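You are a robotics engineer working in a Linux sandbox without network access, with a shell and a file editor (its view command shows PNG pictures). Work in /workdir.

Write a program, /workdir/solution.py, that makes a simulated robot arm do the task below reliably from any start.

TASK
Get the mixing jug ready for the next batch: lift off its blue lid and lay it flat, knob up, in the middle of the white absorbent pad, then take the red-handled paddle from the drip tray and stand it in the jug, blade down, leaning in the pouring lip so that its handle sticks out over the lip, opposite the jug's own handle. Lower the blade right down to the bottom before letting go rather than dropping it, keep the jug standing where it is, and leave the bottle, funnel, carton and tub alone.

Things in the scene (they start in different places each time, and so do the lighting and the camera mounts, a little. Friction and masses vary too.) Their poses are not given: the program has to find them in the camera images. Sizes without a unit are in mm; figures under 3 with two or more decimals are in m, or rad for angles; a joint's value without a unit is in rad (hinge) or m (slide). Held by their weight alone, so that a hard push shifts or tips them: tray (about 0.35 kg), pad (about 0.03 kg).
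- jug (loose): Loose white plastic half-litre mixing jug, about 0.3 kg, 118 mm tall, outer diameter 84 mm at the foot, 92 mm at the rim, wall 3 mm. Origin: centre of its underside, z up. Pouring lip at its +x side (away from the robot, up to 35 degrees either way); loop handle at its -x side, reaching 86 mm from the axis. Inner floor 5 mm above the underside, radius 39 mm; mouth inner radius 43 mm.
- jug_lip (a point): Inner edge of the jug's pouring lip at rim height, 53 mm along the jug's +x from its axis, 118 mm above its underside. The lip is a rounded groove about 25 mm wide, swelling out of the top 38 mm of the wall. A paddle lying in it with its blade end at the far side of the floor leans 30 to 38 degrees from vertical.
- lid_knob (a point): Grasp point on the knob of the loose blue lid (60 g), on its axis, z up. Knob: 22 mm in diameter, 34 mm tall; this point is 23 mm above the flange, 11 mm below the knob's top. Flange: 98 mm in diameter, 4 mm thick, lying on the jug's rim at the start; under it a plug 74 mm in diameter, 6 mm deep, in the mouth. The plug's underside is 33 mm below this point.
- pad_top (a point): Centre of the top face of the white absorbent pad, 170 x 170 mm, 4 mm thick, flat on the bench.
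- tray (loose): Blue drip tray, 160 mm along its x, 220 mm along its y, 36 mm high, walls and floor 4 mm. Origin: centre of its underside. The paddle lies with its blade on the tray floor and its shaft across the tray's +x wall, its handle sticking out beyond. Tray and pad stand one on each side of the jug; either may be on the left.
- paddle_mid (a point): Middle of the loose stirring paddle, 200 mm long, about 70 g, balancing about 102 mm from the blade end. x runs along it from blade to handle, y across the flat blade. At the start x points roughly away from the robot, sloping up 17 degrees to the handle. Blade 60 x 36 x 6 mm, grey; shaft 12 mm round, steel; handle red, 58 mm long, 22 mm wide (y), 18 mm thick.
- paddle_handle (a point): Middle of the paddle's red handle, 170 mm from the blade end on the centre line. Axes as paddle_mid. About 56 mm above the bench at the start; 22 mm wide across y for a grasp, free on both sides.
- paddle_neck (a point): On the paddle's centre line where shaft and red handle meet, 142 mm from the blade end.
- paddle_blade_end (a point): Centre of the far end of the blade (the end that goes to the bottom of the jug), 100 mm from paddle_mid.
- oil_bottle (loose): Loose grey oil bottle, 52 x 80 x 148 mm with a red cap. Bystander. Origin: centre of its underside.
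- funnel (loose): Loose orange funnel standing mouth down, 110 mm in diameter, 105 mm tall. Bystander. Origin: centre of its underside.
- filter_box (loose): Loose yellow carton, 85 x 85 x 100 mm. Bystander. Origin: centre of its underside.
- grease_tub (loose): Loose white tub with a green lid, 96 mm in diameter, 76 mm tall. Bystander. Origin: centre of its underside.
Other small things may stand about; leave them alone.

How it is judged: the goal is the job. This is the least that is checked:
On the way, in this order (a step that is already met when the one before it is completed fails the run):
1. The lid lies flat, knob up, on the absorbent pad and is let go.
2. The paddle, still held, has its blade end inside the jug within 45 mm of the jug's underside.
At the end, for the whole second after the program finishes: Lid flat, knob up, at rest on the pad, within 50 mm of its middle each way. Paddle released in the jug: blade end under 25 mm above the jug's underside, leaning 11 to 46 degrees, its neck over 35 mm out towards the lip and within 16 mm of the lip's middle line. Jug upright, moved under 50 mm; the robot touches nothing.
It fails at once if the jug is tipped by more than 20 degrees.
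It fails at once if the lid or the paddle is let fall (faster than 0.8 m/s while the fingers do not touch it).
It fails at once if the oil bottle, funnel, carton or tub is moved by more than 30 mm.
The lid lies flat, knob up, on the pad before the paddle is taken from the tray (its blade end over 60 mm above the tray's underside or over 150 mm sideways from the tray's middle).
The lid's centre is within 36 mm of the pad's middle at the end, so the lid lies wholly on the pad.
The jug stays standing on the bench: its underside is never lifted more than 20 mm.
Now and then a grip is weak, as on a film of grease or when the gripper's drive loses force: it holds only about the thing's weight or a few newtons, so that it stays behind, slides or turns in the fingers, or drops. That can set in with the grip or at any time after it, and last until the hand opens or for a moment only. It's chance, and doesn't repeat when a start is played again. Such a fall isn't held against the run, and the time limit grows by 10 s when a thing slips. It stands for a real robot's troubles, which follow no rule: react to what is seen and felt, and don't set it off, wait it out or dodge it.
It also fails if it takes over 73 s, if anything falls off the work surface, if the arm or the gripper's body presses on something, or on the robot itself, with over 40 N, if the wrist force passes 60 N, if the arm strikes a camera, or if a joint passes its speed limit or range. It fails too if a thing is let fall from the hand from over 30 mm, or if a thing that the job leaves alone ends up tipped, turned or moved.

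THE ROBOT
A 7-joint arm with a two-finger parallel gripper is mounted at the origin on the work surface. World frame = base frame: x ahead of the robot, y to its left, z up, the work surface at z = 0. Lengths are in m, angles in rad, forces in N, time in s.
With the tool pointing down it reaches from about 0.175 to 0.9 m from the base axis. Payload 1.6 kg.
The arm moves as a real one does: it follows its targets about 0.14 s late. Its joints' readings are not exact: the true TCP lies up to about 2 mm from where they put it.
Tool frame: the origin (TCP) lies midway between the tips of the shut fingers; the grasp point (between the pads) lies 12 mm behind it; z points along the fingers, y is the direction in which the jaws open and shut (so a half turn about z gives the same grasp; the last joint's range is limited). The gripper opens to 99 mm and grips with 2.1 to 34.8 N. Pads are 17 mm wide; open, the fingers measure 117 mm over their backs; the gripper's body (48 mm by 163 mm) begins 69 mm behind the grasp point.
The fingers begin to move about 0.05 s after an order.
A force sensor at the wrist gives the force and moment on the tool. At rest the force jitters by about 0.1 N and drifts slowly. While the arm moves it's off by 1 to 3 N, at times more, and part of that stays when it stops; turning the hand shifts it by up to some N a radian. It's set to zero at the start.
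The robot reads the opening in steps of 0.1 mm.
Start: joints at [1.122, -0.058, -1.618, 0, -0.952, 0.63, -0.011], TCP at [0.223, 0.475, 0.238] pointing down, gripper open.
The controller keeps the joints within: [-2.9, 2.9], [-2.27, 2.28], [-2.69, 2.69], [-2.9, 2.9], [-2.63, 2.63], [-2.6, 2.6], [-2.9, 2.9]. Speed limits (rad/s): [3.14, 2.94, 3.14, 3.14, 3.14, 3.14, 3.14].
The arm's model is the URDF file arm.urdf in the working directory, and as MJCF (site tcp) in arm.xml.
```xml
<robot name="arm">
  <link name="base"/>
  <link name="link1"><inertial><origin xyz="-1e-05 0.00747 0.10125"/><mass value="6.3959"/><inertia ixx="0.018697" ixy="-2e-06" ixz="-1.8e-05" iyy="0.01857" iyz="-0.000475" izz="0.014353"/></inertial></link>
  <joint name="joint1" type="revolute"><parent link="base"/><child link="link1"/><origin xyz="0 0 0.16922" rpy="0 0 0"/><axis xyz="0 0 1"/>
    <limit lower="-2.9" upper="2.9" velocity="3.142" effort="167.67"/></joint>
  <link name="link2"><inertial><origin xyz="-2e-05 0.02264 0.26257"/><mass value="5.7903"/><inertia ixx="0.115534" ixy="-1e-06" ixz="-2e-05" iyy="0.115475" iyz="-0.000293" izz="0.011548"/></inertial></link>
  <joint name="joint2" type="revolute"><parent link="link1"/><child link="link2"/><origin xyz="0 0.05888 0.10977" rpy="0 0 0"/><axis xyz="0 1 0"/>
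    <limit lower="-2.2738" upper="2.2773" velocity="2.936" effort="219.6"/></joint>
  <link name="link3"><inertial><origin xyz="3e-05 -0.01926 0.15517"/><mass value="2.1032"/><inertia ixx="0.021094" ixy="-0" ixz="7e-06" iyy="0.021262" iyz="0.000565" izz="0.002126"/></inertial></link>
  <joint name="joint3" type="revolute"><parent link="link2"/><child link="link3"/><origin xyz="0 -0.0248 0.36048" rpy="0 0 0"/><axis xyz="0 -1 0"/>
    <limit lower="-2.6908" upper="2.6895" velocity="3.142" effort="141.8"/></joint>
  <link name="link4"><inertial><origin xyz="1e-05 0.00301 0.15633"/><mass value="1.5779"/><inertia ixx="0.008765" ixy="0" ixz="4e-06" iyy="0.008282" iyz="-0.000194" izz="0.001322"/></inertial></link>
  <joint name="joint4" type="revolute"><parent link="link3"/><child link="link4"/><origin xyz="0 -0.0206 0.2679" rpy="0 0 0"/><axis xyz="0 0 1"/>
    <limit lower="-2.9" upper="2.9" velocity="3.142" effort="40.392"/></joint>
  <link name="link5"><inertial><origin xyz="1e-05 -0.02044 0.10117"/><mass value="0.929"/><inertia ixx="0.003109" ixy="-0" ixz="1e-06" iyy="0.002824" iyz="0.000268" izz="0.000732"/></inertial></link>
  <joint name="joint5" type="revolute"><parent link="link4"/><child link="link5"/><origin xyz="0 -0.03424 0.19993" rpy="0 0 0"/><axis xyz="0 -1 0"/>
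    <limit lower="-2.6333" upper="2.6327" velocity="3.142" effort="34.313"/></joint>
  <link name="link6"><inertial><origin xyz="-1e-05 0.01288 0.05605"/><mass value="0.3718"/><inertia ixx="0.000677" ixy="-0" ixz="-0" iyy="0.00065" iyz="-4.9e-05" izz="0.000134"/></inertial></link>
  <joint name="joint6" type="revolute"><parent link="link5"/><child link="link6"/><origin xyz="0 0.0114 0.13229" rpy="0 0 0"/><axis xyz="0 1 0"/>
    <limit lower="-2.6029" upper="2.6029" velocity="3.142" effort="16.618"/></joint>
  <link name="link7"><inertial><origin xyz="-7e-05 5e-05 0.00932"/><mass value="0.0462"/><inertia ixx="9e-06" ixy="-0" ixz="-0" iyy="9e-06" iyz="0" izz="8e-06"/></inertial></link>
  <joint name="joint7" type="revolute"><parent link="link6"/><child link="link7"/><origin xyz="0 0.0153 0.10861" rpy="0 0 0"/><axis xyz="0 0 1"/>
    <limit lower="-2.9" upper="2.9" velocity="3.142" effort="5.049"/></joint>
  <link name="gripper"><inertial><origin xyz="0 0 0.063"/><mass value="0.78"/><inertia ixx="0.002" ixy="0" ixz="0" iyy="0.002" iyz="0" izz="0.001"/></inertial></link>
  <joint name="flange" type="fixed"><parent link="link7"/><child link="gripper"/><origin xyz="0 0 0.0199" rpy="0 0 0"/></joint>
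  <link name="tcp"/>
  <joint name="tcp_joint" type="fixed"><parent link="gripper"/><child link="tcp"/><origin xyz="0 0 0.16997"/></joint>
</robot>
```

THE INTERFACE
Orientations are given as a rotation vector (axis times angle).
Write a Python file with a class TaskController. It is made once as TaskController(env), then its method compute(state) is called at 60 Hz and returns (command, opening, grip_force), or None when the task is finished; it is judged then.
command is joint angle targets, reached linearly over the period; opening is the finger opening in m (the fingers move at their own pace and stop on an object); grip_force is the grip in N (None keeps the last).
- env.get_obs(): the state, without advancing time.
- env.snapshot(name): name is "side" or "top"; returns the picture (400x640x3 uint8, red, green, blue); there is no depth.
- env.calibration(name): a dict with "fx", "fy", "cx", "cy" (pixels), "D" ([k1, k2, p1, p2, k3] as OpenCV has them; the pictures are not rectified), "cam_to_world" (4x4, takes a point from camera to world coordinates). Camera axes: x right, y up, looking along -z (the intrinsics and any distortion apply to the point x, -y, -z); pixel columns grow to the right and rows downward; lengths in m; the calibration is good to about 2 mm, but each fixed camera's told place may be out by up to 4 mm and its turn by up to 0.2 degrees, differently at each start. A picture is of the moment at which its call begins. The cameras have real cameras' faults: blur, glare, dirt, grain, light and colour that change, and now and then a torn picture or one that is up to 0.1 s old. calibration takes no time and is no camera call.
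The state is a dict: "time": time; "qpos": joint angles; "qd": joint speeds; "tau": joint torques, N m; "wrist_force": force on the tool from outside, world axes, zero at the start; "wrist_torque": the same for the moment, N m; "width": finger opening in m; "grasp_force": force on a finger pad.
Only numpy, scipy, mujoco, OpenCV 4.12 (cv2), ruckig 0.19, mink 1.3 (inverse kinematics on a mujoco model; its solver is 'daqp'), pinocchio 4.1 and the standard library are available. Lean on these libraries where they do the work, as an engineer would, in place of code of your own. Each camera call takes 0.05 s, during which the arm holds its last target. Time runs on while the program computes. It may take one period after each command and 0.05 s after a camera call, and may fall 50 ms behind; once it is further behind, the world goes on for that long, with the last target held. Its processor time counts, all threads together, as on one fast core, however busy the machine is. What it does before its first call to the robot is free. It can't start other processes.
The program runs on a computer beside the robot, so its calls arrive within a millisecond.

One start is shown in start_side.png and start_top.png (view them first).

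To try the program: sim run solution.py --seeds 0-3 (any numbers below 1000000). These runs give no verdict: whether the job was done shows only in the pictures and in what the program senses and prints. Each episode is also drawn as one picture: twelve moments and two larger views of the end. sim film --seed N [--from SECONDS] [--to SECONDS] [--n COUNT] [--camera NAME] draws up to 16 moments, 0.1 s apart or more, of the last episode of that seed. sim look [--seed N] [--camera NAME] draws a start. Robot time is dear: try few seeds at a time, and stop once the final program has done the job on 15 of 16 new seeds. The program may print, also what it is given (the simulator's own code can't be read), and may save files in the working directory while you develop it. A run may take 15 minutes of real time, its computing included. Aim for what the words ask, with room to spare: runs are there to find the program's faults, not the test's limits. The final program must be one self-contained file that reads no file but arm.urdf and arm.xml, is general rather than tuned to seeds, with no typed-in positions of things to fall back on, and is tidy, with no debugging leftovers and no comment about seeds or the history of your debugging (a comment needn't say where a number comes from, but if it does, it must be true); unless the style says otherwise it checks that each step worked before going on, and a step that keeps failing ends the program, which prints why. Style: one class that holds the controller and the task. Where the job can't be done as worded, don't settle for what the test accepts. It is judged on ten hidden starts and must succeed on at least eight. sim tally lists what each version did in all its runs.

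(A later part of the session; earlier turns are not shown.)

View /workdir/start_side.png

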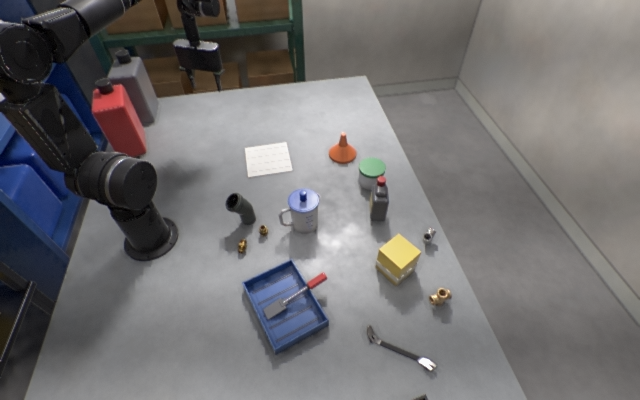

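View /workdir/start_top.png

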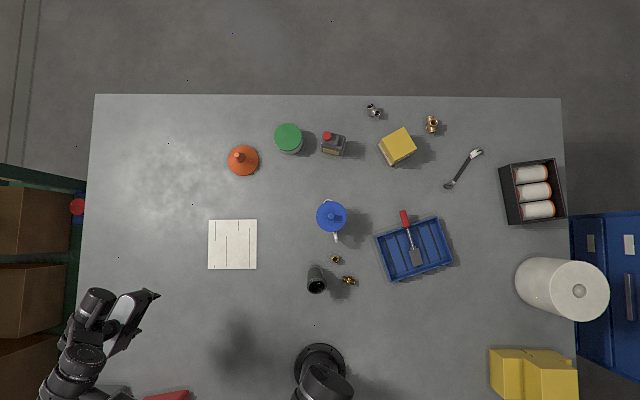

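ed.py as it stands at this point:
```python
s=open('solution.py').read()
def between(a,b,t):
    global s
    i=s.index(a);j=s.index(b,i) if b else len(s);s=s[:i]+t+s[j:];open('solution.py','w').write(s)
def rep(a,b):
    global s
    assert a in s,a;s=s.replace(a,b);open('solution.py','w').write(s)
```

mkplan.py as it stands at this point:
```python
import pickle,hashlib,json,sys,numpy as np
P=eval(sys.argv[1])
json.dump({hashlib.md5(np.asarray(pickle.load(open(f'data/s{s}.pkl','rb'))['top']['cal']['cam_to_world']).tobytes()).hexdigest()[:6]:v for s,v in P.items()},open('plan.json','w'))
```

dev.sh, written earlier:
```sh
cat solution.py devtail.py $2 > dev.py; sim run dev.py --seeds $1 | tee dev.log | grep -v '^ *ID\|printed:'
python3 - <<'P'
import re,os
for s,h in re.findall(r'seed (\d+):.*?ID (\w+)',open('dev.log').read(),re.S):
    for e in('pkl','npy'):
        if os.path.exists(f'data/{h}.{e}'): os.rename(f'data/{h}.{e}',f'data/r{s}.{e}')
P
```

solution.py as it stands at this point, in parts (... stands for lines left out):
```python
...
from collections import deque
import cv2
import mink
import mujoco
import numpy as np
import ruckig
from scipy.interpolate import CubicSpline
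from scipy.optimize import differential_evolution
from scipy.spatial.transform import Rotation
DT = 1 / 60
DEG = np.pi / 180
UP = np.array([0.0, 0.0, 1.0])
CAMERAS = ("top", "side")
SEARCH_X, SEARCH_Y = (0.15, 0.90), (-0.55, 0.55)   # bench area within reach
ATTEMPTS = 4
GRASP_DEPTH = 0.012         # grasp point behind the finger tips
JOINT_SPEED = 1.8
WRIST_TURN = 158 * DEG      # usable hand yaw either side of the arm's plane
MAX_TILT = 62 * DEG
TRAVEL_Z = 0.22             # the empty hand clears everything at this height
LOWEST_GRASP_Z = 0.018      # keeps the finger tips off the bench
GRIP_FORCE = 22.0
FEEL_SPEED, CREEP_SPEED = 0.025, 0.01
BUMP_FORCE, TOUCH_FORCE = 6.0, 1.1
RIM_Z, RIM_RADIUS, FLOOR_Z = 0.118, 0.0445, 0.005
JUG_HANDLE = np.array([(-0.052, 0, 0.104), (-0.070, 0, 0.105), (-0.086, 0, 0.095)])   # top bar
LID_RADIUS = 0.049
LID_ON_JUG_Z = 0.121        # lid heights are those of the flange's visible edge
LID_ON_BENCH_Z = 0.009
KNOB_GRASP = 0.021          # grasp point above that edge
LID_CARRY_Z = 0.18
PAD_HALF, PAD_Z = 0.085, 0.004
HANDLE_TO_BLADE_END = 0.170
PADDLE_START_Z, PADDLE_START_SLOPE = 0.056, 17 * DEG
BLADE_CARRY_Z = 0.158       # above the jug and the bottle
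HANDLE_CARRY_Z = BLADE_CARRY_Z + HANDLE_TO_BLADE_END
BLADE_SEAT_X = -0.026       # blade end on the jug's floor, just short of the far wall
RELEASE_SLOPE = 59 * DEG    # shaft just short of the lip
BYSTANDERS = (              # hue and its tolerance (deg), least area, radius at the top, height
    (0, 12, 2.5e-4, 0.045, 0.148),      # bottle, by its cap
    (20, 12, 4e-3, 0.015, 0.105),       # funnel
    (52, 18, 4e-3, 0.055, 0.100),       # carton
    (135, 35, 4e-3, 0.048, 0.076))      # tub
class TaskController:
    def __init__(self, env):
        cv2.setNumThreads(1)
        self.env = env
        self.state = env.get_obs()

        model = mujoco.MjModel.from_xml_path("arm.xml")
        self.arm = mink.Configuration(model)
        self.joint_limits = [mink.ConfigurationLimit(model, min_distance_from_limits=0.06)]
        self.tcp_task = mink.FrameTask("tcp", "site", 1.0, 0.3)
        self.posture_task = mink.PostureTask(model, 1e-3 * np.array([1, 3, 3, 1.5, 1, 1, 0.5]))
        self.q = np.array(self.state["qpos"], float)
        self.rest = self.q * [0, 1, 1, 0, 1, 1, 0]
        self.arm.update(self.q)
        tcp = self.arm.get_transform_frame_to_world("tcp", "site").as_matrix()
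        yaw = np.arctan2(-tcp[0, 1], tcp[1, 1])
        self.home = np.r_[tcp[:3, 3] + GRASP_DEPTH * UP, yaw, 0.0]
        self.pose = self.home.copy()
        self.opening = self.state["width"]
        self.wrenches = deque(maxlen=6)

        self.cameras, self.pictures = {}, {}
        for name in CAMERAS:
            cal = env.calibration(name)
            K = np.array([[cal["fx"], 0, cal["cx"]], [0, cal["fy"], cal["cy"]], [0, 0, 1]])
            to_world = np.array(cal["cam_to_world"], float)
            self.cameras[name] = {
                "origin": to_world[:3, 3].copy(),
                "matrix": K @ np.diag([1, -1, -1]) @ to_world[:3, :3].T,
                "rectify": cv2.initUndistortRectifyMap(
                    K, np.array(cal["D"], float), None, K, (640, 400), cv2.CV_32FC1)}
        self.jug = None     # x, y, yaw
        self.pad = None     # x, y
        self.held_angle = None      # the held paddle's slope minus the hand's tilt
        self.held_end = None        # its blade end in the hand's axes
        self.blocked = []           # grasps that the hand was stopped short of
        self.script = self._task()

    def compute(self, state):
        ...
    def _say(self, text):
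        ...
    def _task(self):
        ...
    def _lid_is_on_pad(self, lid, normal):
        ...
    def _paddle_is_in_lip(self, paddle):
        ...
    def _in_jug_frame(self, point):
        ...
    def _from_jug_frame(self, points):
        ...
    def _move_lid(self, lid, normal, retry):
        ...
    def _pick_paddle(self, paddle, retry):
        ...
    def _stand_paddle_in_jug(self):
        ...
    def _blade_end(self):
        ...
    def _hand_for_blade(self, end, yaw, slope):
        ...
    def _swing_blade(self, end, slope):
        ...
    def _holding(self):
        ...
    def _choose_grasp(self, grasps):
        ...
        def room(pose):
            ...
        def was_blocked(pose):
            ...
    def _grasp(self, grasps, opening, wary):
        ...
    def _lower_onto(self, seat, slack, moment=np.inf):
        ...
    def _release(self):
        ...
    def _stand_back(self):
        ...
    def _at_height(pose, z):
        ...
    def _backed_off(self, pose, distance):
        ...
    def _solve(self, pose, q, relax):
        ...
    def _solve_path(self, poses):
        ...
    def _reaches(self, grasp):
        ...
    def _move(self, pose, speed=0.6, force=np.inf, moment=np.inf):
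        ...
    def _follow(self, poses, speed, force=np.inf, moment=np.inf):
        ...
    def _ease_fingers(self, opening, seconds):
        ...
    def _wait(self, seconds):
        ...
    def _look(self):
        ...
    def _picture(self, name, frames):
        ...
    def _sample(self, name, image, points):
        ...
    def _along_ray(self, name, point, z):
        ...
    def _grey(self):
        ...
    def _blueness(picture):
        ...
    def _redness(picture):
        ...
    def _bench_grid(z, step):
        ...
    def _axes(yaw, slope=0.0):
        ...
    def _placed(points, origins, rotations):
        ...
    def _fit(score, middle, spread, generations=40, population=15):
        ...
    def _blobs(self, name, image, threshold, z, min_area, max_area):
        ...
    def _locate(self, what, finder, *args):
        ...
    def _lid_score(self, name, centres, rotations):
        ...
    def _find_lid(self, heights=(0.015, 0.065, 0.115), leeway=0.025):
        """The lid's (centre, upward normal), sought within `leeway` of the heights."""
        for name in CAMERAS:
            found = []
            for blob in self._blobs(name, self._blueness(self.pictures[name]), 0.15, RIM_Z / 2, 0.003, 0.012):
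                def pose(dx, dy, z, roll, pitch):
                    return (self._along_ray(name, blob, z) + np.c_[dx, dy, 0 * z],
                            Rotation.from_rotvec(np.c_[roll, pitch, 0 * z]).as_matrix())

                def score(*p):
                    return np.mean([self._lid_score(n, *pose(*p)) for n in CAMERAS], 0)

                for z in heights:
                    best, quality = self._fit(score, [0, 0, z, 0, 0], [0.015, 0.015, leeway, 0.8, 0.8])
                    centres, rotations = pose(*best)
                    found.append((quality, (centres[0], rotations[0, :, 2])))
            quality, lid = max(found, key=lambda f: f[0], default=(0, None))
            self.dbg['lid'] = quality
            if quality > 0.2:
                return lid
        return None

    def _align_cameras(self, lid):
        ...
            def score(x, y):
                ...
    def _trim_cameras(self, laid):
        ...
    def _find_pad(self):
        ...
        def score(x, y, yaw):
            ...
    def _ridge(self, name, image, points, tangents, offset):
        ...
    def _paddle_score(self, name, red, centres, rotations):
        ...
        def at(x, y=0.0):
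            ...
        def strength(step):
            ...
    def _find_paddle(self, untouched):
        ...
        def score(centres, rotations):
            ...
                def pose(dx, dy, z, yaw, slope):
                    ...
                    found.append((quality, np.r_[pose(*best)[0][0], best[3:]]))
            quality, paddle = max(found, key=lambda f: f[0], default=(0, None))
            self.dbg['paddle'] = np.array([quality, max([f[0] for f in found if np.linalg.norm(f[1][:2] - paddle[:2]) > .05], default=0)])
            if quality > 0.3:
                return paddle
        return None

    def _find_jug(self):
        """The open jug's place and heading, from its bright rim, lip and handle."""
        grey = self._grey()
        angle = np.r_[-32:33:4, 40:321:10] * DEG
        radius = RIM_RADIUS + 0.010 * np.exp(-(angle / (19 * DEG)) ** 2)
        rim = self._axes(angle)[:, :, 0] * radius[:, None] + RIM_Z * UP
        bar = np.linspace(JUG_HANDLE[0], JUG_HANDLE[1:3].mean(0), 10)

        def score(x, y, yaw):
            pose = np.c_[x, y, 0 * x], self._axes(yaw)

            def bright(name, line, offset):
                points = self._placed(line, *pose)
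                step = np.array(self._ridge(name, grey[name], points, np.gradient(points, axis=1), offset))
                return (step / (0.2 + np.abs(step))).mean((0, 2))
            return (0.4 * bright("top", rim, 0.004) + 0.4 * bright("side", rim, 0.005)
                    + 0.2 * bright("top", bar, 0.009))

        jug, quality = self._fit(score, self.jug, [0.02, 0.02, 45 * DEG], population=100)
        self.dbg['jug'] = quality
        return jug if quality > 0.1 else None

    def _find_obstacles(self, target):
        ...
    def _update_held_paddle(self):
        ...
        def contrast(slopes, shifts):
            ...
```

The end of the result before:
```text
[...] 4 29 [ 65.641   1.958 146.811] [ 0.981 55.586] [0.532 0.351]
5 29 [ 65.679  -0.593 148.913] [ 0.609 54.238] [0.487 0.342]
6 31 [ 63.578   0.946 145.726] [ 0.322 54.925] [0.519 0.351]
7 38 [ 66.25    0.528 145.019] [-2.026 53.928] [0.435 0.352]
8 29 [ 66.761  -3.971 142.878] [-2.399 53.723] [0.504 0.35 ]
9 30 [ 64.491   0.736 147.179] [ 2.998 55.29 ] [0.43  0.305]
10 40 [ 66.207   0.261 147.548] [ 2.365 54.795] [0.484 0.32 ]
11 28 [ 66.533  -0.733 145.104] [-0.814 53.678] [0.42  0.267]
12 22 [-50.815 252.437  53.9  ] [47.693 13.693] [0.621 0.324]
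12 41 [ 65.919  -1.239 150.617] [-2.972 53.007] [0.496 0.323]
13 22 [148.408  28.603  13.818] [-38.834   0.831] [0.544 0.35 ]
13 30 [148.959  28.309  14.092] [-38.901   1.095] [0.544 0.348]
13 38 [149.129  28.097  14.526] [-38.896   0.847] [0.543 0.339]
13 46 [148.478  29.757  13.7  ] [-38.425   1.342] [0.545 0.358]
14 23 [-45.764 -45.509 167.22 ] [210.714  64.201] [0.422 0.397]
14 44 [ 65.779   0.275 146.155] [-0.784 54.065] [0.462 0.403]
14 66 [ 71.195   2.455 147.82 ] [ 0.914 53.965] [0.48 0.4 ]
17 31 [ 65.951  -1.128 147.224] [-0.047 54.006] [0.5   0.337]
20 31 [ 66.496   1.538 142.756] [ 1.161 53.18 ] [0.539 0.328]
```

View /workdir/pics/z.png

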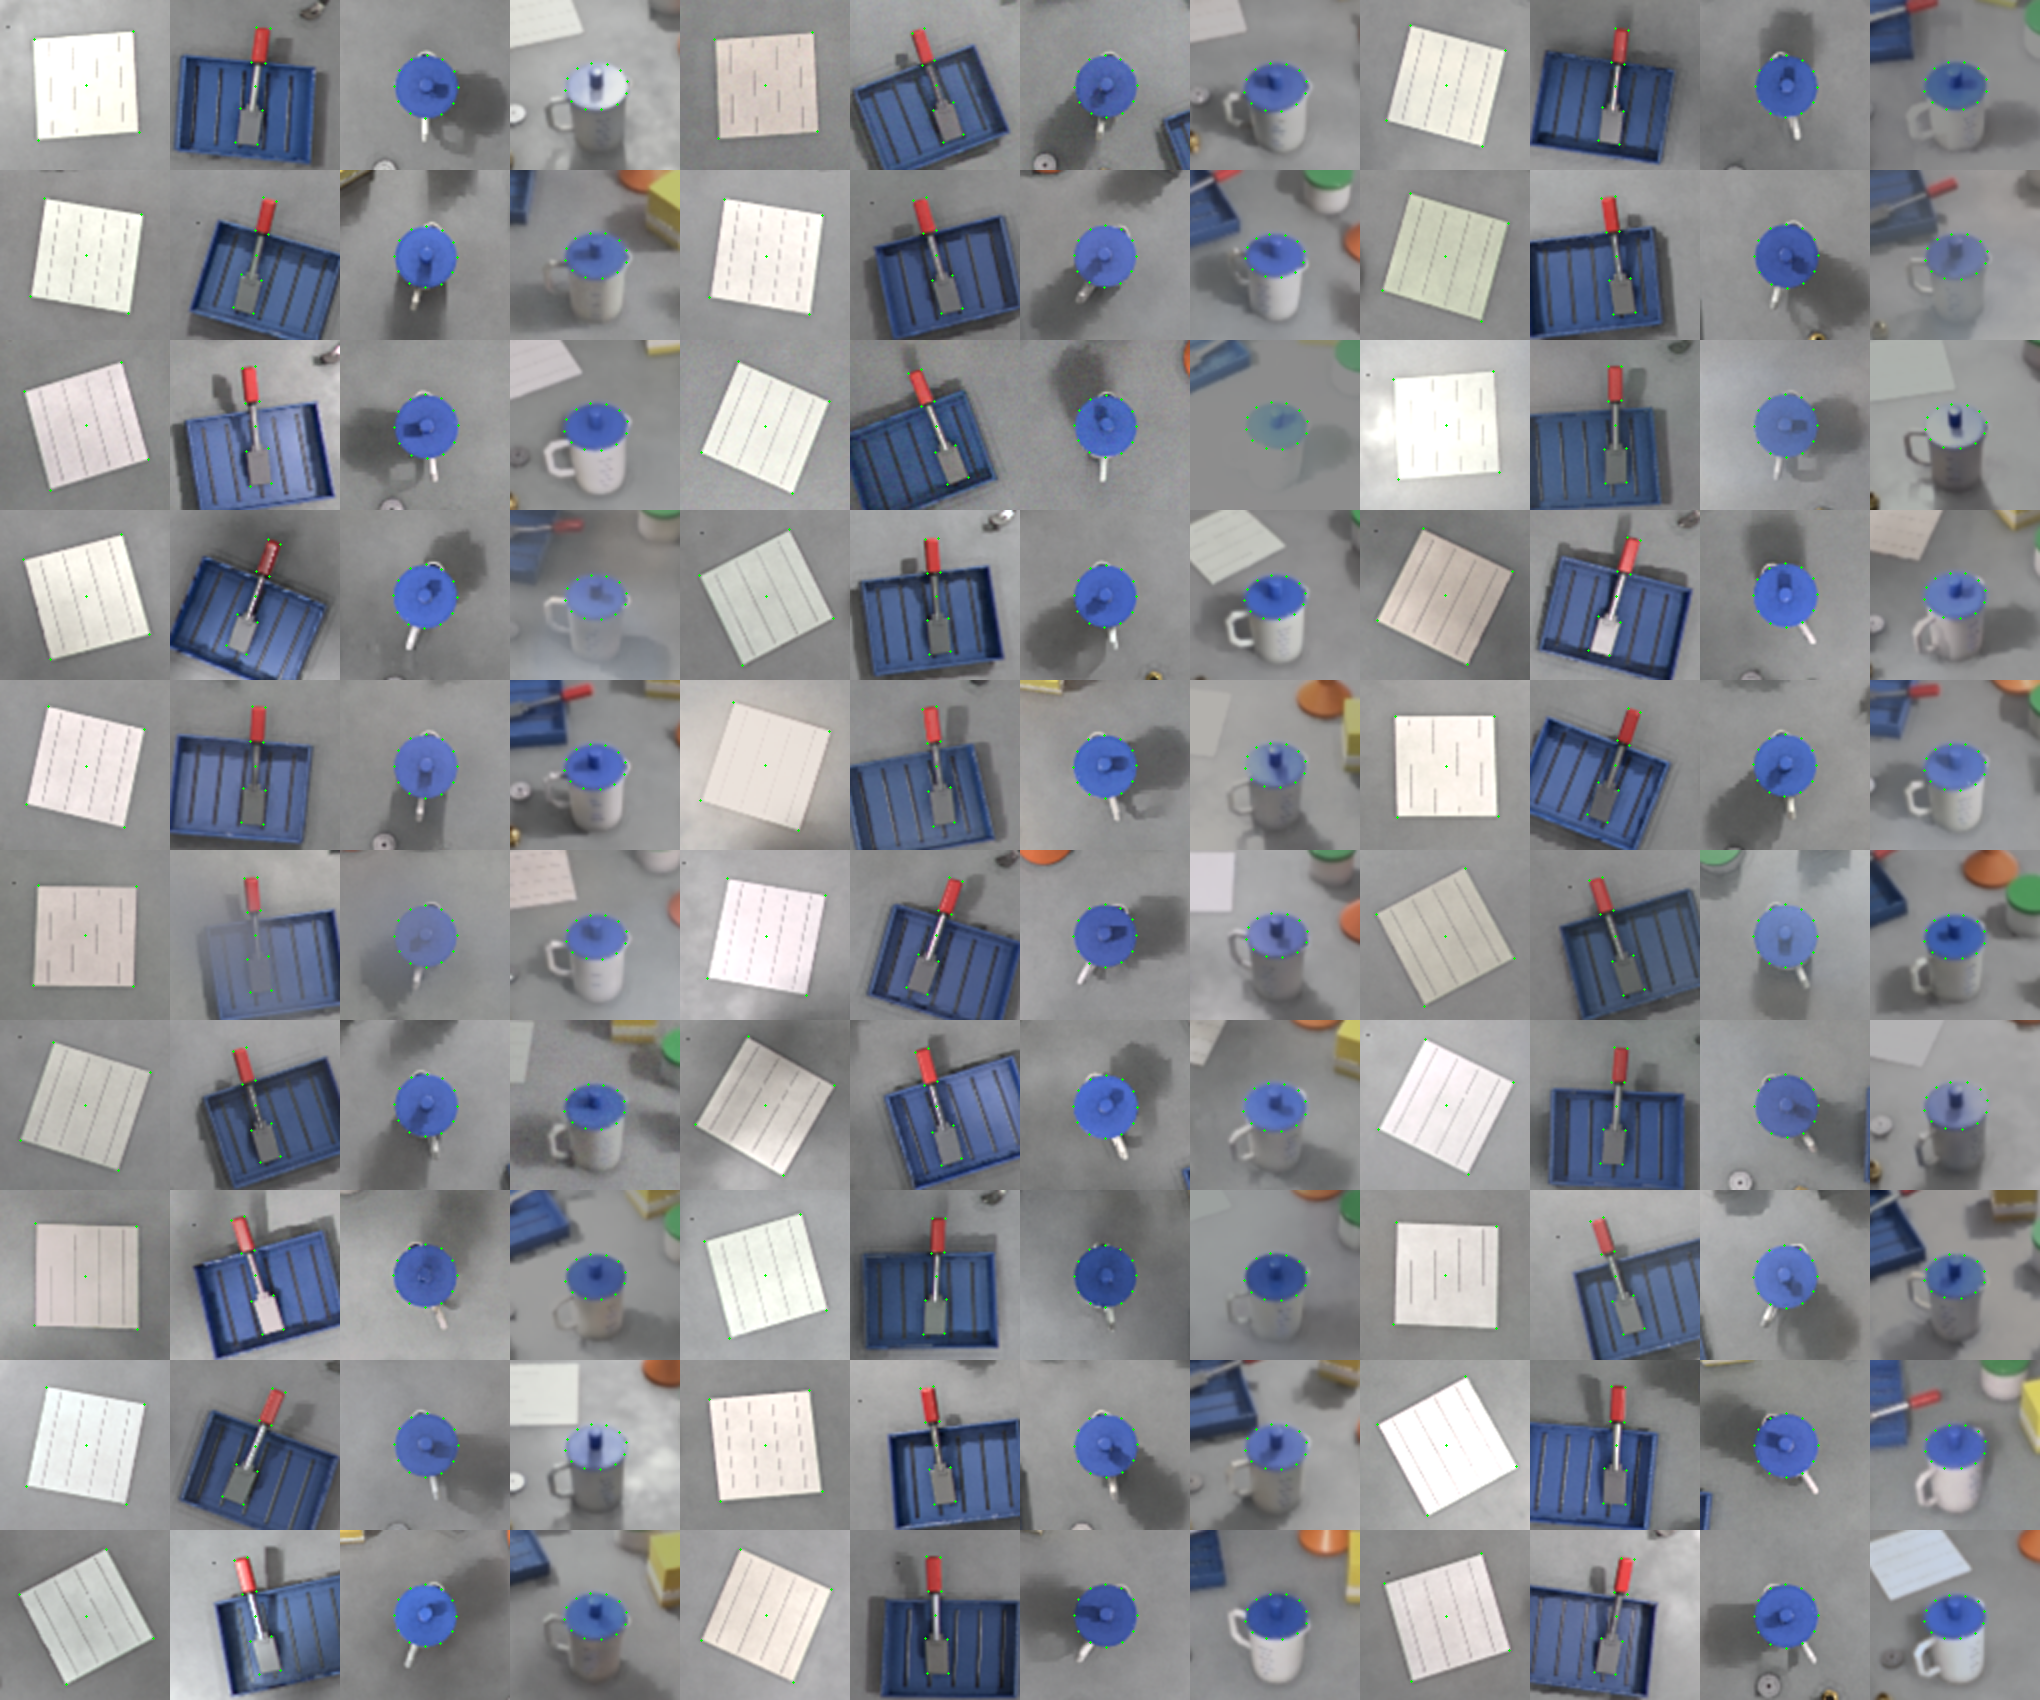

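```bash
cd /workdir; python3 - <<'E'
from ed import *
between('''        for name in CAMERAS:
            found = []
            for blob in self._blobs(name, red''',"    def _find_jug",'''        blobs = {name: [blob for blob in self._blobs(name, red[name], 0.2, PADDLE_START_Z, 2.5e-4, 3e-3)
                        if all(np.linalg.norm(blob - other) > 0.012 for other in self.other_reds[name])]
                 for name in CAMERAS}
        for name in CAMERAS:
            found = []
            for blob in blobs[name]:
                def pose(dx, dy, z, yaw, slope):
                    return self._along_ray(name, blob, z) + np.c_[dx, dy, 0 * z], self._axes(yaw, slope)

                for middle, spread in searches:
                    best, quality = self._fit(lambda *p: score(*pose(*p)), middle, spread, generations=70)
                    found.append((quality, np.r_[pose(*best)[0][0], best[3:]]))
            quality, paddle = max(found, key=lambda f: f[0], default=(0, None))
            self.dbg['paddle'] = quality
            if quality > 0.28:
                break
        else:
            return None
        if untouched:
            for name in CAMERAS:
                self.other_reds[name] = [b for b in blobs[name] if np.linalg.norm(b - paddle[:3]) > 0.05]
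        return paddle

''')
rep("        self.script =","        self.other_reds = {name: [] for name in CAMERAS}    # red patches that are not the paddle\n        self.script =")
E
python3 mkplan.py "{13:[2,'drop',2.1,2.5],14:[2,'drop',3.4,3.8],21:[2,'drop',1.5,1.9],16:[1,'drop',1.36,1.7]}"; bash dev.sh 13,14,21,16,31,40 faults.py
```

```text
seed 13: ran (24.88 s, 1.72 s of it while the program computed)
  peaks (forces smoothed over 0.04 s; joint_speed as a share of its limit): {'wrist_N': 8.5, 'joint_speed': 0.56}
    [ 0.0 s] lid: 371 mm from the pad's middle, 121 mm up, 0 deg from level
          grasp [0] [0.569  0.0369 0.142  0.0648 0.    ]
          plan [2, 'drop', 2.1, 2.5]
          lowered True -0.1 t 9.1 0.02145 22.0
    [13.1 s] lid: 1 mm from the pad's middle, 12 mm up, 1 deg from level
          jug [ -0.303    0.9079 -16.7329] 0.51
          grasp [0] [ 0.551   0.3776  0.0555  0.223  -0.4189]
    [20.4 s] the paddle slipped out of the fingers
    [22.2 s] lid: 1 mm from the pad's middle, 12 mm up, 1 deg from level
          jug [-0.2355 -0.3051 -0.252 ] 0.51
    [22.2 s] giving up: the gripper has no room to take hold without knocking something
seed 14: ran (44.77 s, 2.75 s of it while the program computed)
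  peaks (forces smoothed over 0.04 s; joint_speed as a share of its limit): {'wrist_N': 8.96, 'joint_speed': 0.56}
    [ 0.0 s] lid: 294 mm from the pad's middle, 121 mm up, 0 deg from level
          grasp [0] [ 0.5643 -0.0141  0.142  -0.0251  0.    ]
          plan [2, 'drop', 3.4, 3.8]
          lowered True -0.0 t 8.9 0.02145 22.0
    [12.9 s] lid: 1 mm from the pad's middle, 14 mm up, 2 deg from level
          jug [ 0.9531 -0.5849 25.7115] 0.54
          grasp [0] [ 0.5398  0.3038  0.0559 -0.364  -0.4189]
    [21.4 s] the paddle slipped out of the fingers
    [23.3 s] lid: 1 mm from the pad's middle, 14 mm up, 1 deg from level
          jug [0.3682 0.0742 0.7479] 0.49
          grasp [0] [ 0.6258 -0.0359  0.1637 -0.4384  0.    ]
    [33.0 s] the paddle has turned -13 deg in the fingers
          held [-13.1133   0.7504   0.9556 -39.3   ]
          held [0.7879 0.7773 0.9255 1.5603]
          lowered True 13.0 t 36.9 0.02189 21.8
    [42.2 s] lid: 0 mm from the pad's middle, 14 mm up, 1 deg from level
          jug [-3.2693  3.4346 -1.1532] 0.44
    [42.2 s] paddle's handle: 64 mm out, 0 mm off the lip's line, 148 mm up, leaning 36 deg
    [42.2 s] done
seed 21: ran (45.18 s, 2.7 s of it while the program computed)
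  peaks (forces smoothed over 0.04 s; joint_speed as a share of its limit): {'wrist_N': 8.27, 'joint_speed': 0.58}
    [ 0.0 s] lid: 311 mm from the pad's middle, 121 mm up, 0 deg from level
          grasp [0] [0.5628 0.0107 0.142  0.0189 0.    ]
          plan [2, 'drop', 1.5, 1.9]
          lowered True 0.1 t 9.0 0.02145 22.0
    [12.0 s] lid: 1 mm from the pad's middle, 11 mm up, 3 deg from level
          jug [  0.8385   0.4999 -28.8244] 0.51
          grasp [0] [ 0.5576 -0.2494  0.0563  0.1328 -0.4189]
    [20.9 s] the paddle slipped out of the fingers
    [22.8 s] lid: 1 mm from the pad's middle, 10 mm up, 3 deg from level
          jug [-0.0358 -0.0711  0.1424] 0.51
          grasp [10] [ 0.6361 -0.3052  0.0251 -0.2184  0.    ]
          held [ 2.9603 -6.1664  0.6731 11.5268]
          lowered True 24.7 t 36.4 0.01782 21.9
    [42.4 s] lid: 1 mm from the pad's middle, 11 mm up, 2 deg from level
          jug [ 1.7214 -1.2606 -4.0132] 0.46
    [42.4 s] paddle's handle: 70 mm out, 5 mm off the lip's line, 155 mm up, leaning 36 deg
    [42.4 s] done
seed 16: ran (43.62 s, 2.05 s of it while the program computed)
  peaks (forces smoothed over 0.04 s; joint_speed as a share of its limit): {'wrist_N': 9.05, 'joint_speed': 0.54}
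    [ 0.0 s] lid: 307 mm from the pad's middle, 121 mm up, 0 deg from level
          grasp [0] [ 0.5442 -0.0102  0.142  -0.0187  0.    ]
          plan [1, 'drop', 1.36, 1.7]
    [ 5.9 s] the lid slipped out of the fingers
    [ 8.4 s] lid: 192 mm from the pad's middle, 8 mm up, 1 deg from level
          grasp [1] [ 0.4805 -0.1084  0.03    0.3017  0.    ]
          lowered True -0.0 t 19.8 0.02145 22.0
    [23.8 s] lid: 3 mm from the pad's middle, 12 mm up, 1 deg from level
          jug [ -0.6572  -1.4809 -10.433 ] 0.48
          grasp [0] [ 0.5065  0.3121  0.0555  0.1381 -0.4189]
          held [-1.1816 -0.9529  0.5636 -2.553 ]
          lowered True 0.5 t 34.7 0.02189 22.0
    [41.0 s] lid: 3 mm from the pad's middle, 11 mm up, 2 deg from level
          jug [ 0.2001 -0.0351  0.2276] 0.47
    [41.0 s] paddle's handle: 66 mm out, 1 mm off the lip's line, 148 mm up, leaning 36 deg
    [41.0 s] done
seed 31: ran (32.95 s, 1.8 s of it while the program computed)
  peaks (forces smoothed over 0.04 s; joint_speed as a share of its limit): {'wrist_N': 8.9, 'joint_speed': 0.53}
    [ 0.0 s] lid: 295 mm from the pad's middle, 121 mm up, 0 deg from level
          grasp [0] [ 0.5723 -0.0444  0.142  -0.0774  0.    ]
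          plan None
          lowered True -0.0 t 9.0 0.02145 22.0
    [13.0 s] lid: 1 mm from the pad's middle, 10 mm up, 6 deg from level
          jug [-2.0786 -0.2906 -2.1319] 0.37
          grasp [0] [ 0.5743  0.275   0.0563  0.3703 -0.4189]
          held [ 0.2589 -2.8747  0.3596  3.6429]
          lowered True 1.2 t 24.0 0.02189 21.9
    [30.3 s] lid: 1 mm from the pad's middle, 10 mm up, 7 deg from level
          jug [-0.4237 -0.2615 -0.6543] 0.37
    [30.3 s] paddle's handle: 66 mm out, 2 mm off the lip's line, 145 mm up, leaning 35 deg
    [30.3 s] done
seed 40: ran (32.54 s, 1.72 s of it while the program computed)
  peaks (forces smoothed over 0.04 s; joint_speed as a share of its limit): {'wrist_N': 8.23, 'joint_speed': 0.56}
    [ 0.0 s] lid: 310 mm from the pad's middle, 121 mm up, 0 deg from level
          grasp [0] [0.5581 0.0196 0.142  0.0352 0.    ]
          plan None
          lowered True 0.1 t 8.9 0.02145 22.0
    [11.9 s] lid: 2 mm from the pad's middle, 13 mm up, 4 deg from level
          jug [ -0.7151   1.4004 -29.7464] 0.52
          grasp [0] [ 0.5564 -0.3207  0.0555 -0.313  -0.4189]
          held [-1.6128 -1.1795  0.9913 -3.6056]
          lowered True 0.9 t 24.3 0.022000000000000002 21.7
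    [30.0 s] lid: 2 mm from the pad's middle, 12 mm up, 5 deg from level
          jug [ 0.3531 -0.4269 -0.8652] 0.47
    [30.0 s] paddle's handle: 66 mm out, 0 mm off the lip's line, 151 mm up, leaning 36 deg
    [30.0 s] done
seed 13 drawn, picture: /workdir/pics/film_78_13.png
seed 14 drawn, picture: /workdir/pics/film_78_14.png
seed 16 drawn, picture: /workdir/pics/film_78_16.png
seed 21 drawn, picture: /workdir/pics/film_78_21.png
seed 31 drawn, picture: /workdir/pics/film_78_31.png
seed 40 drawn, picture: /workdir/pics/film_78_40.png
6 run
```

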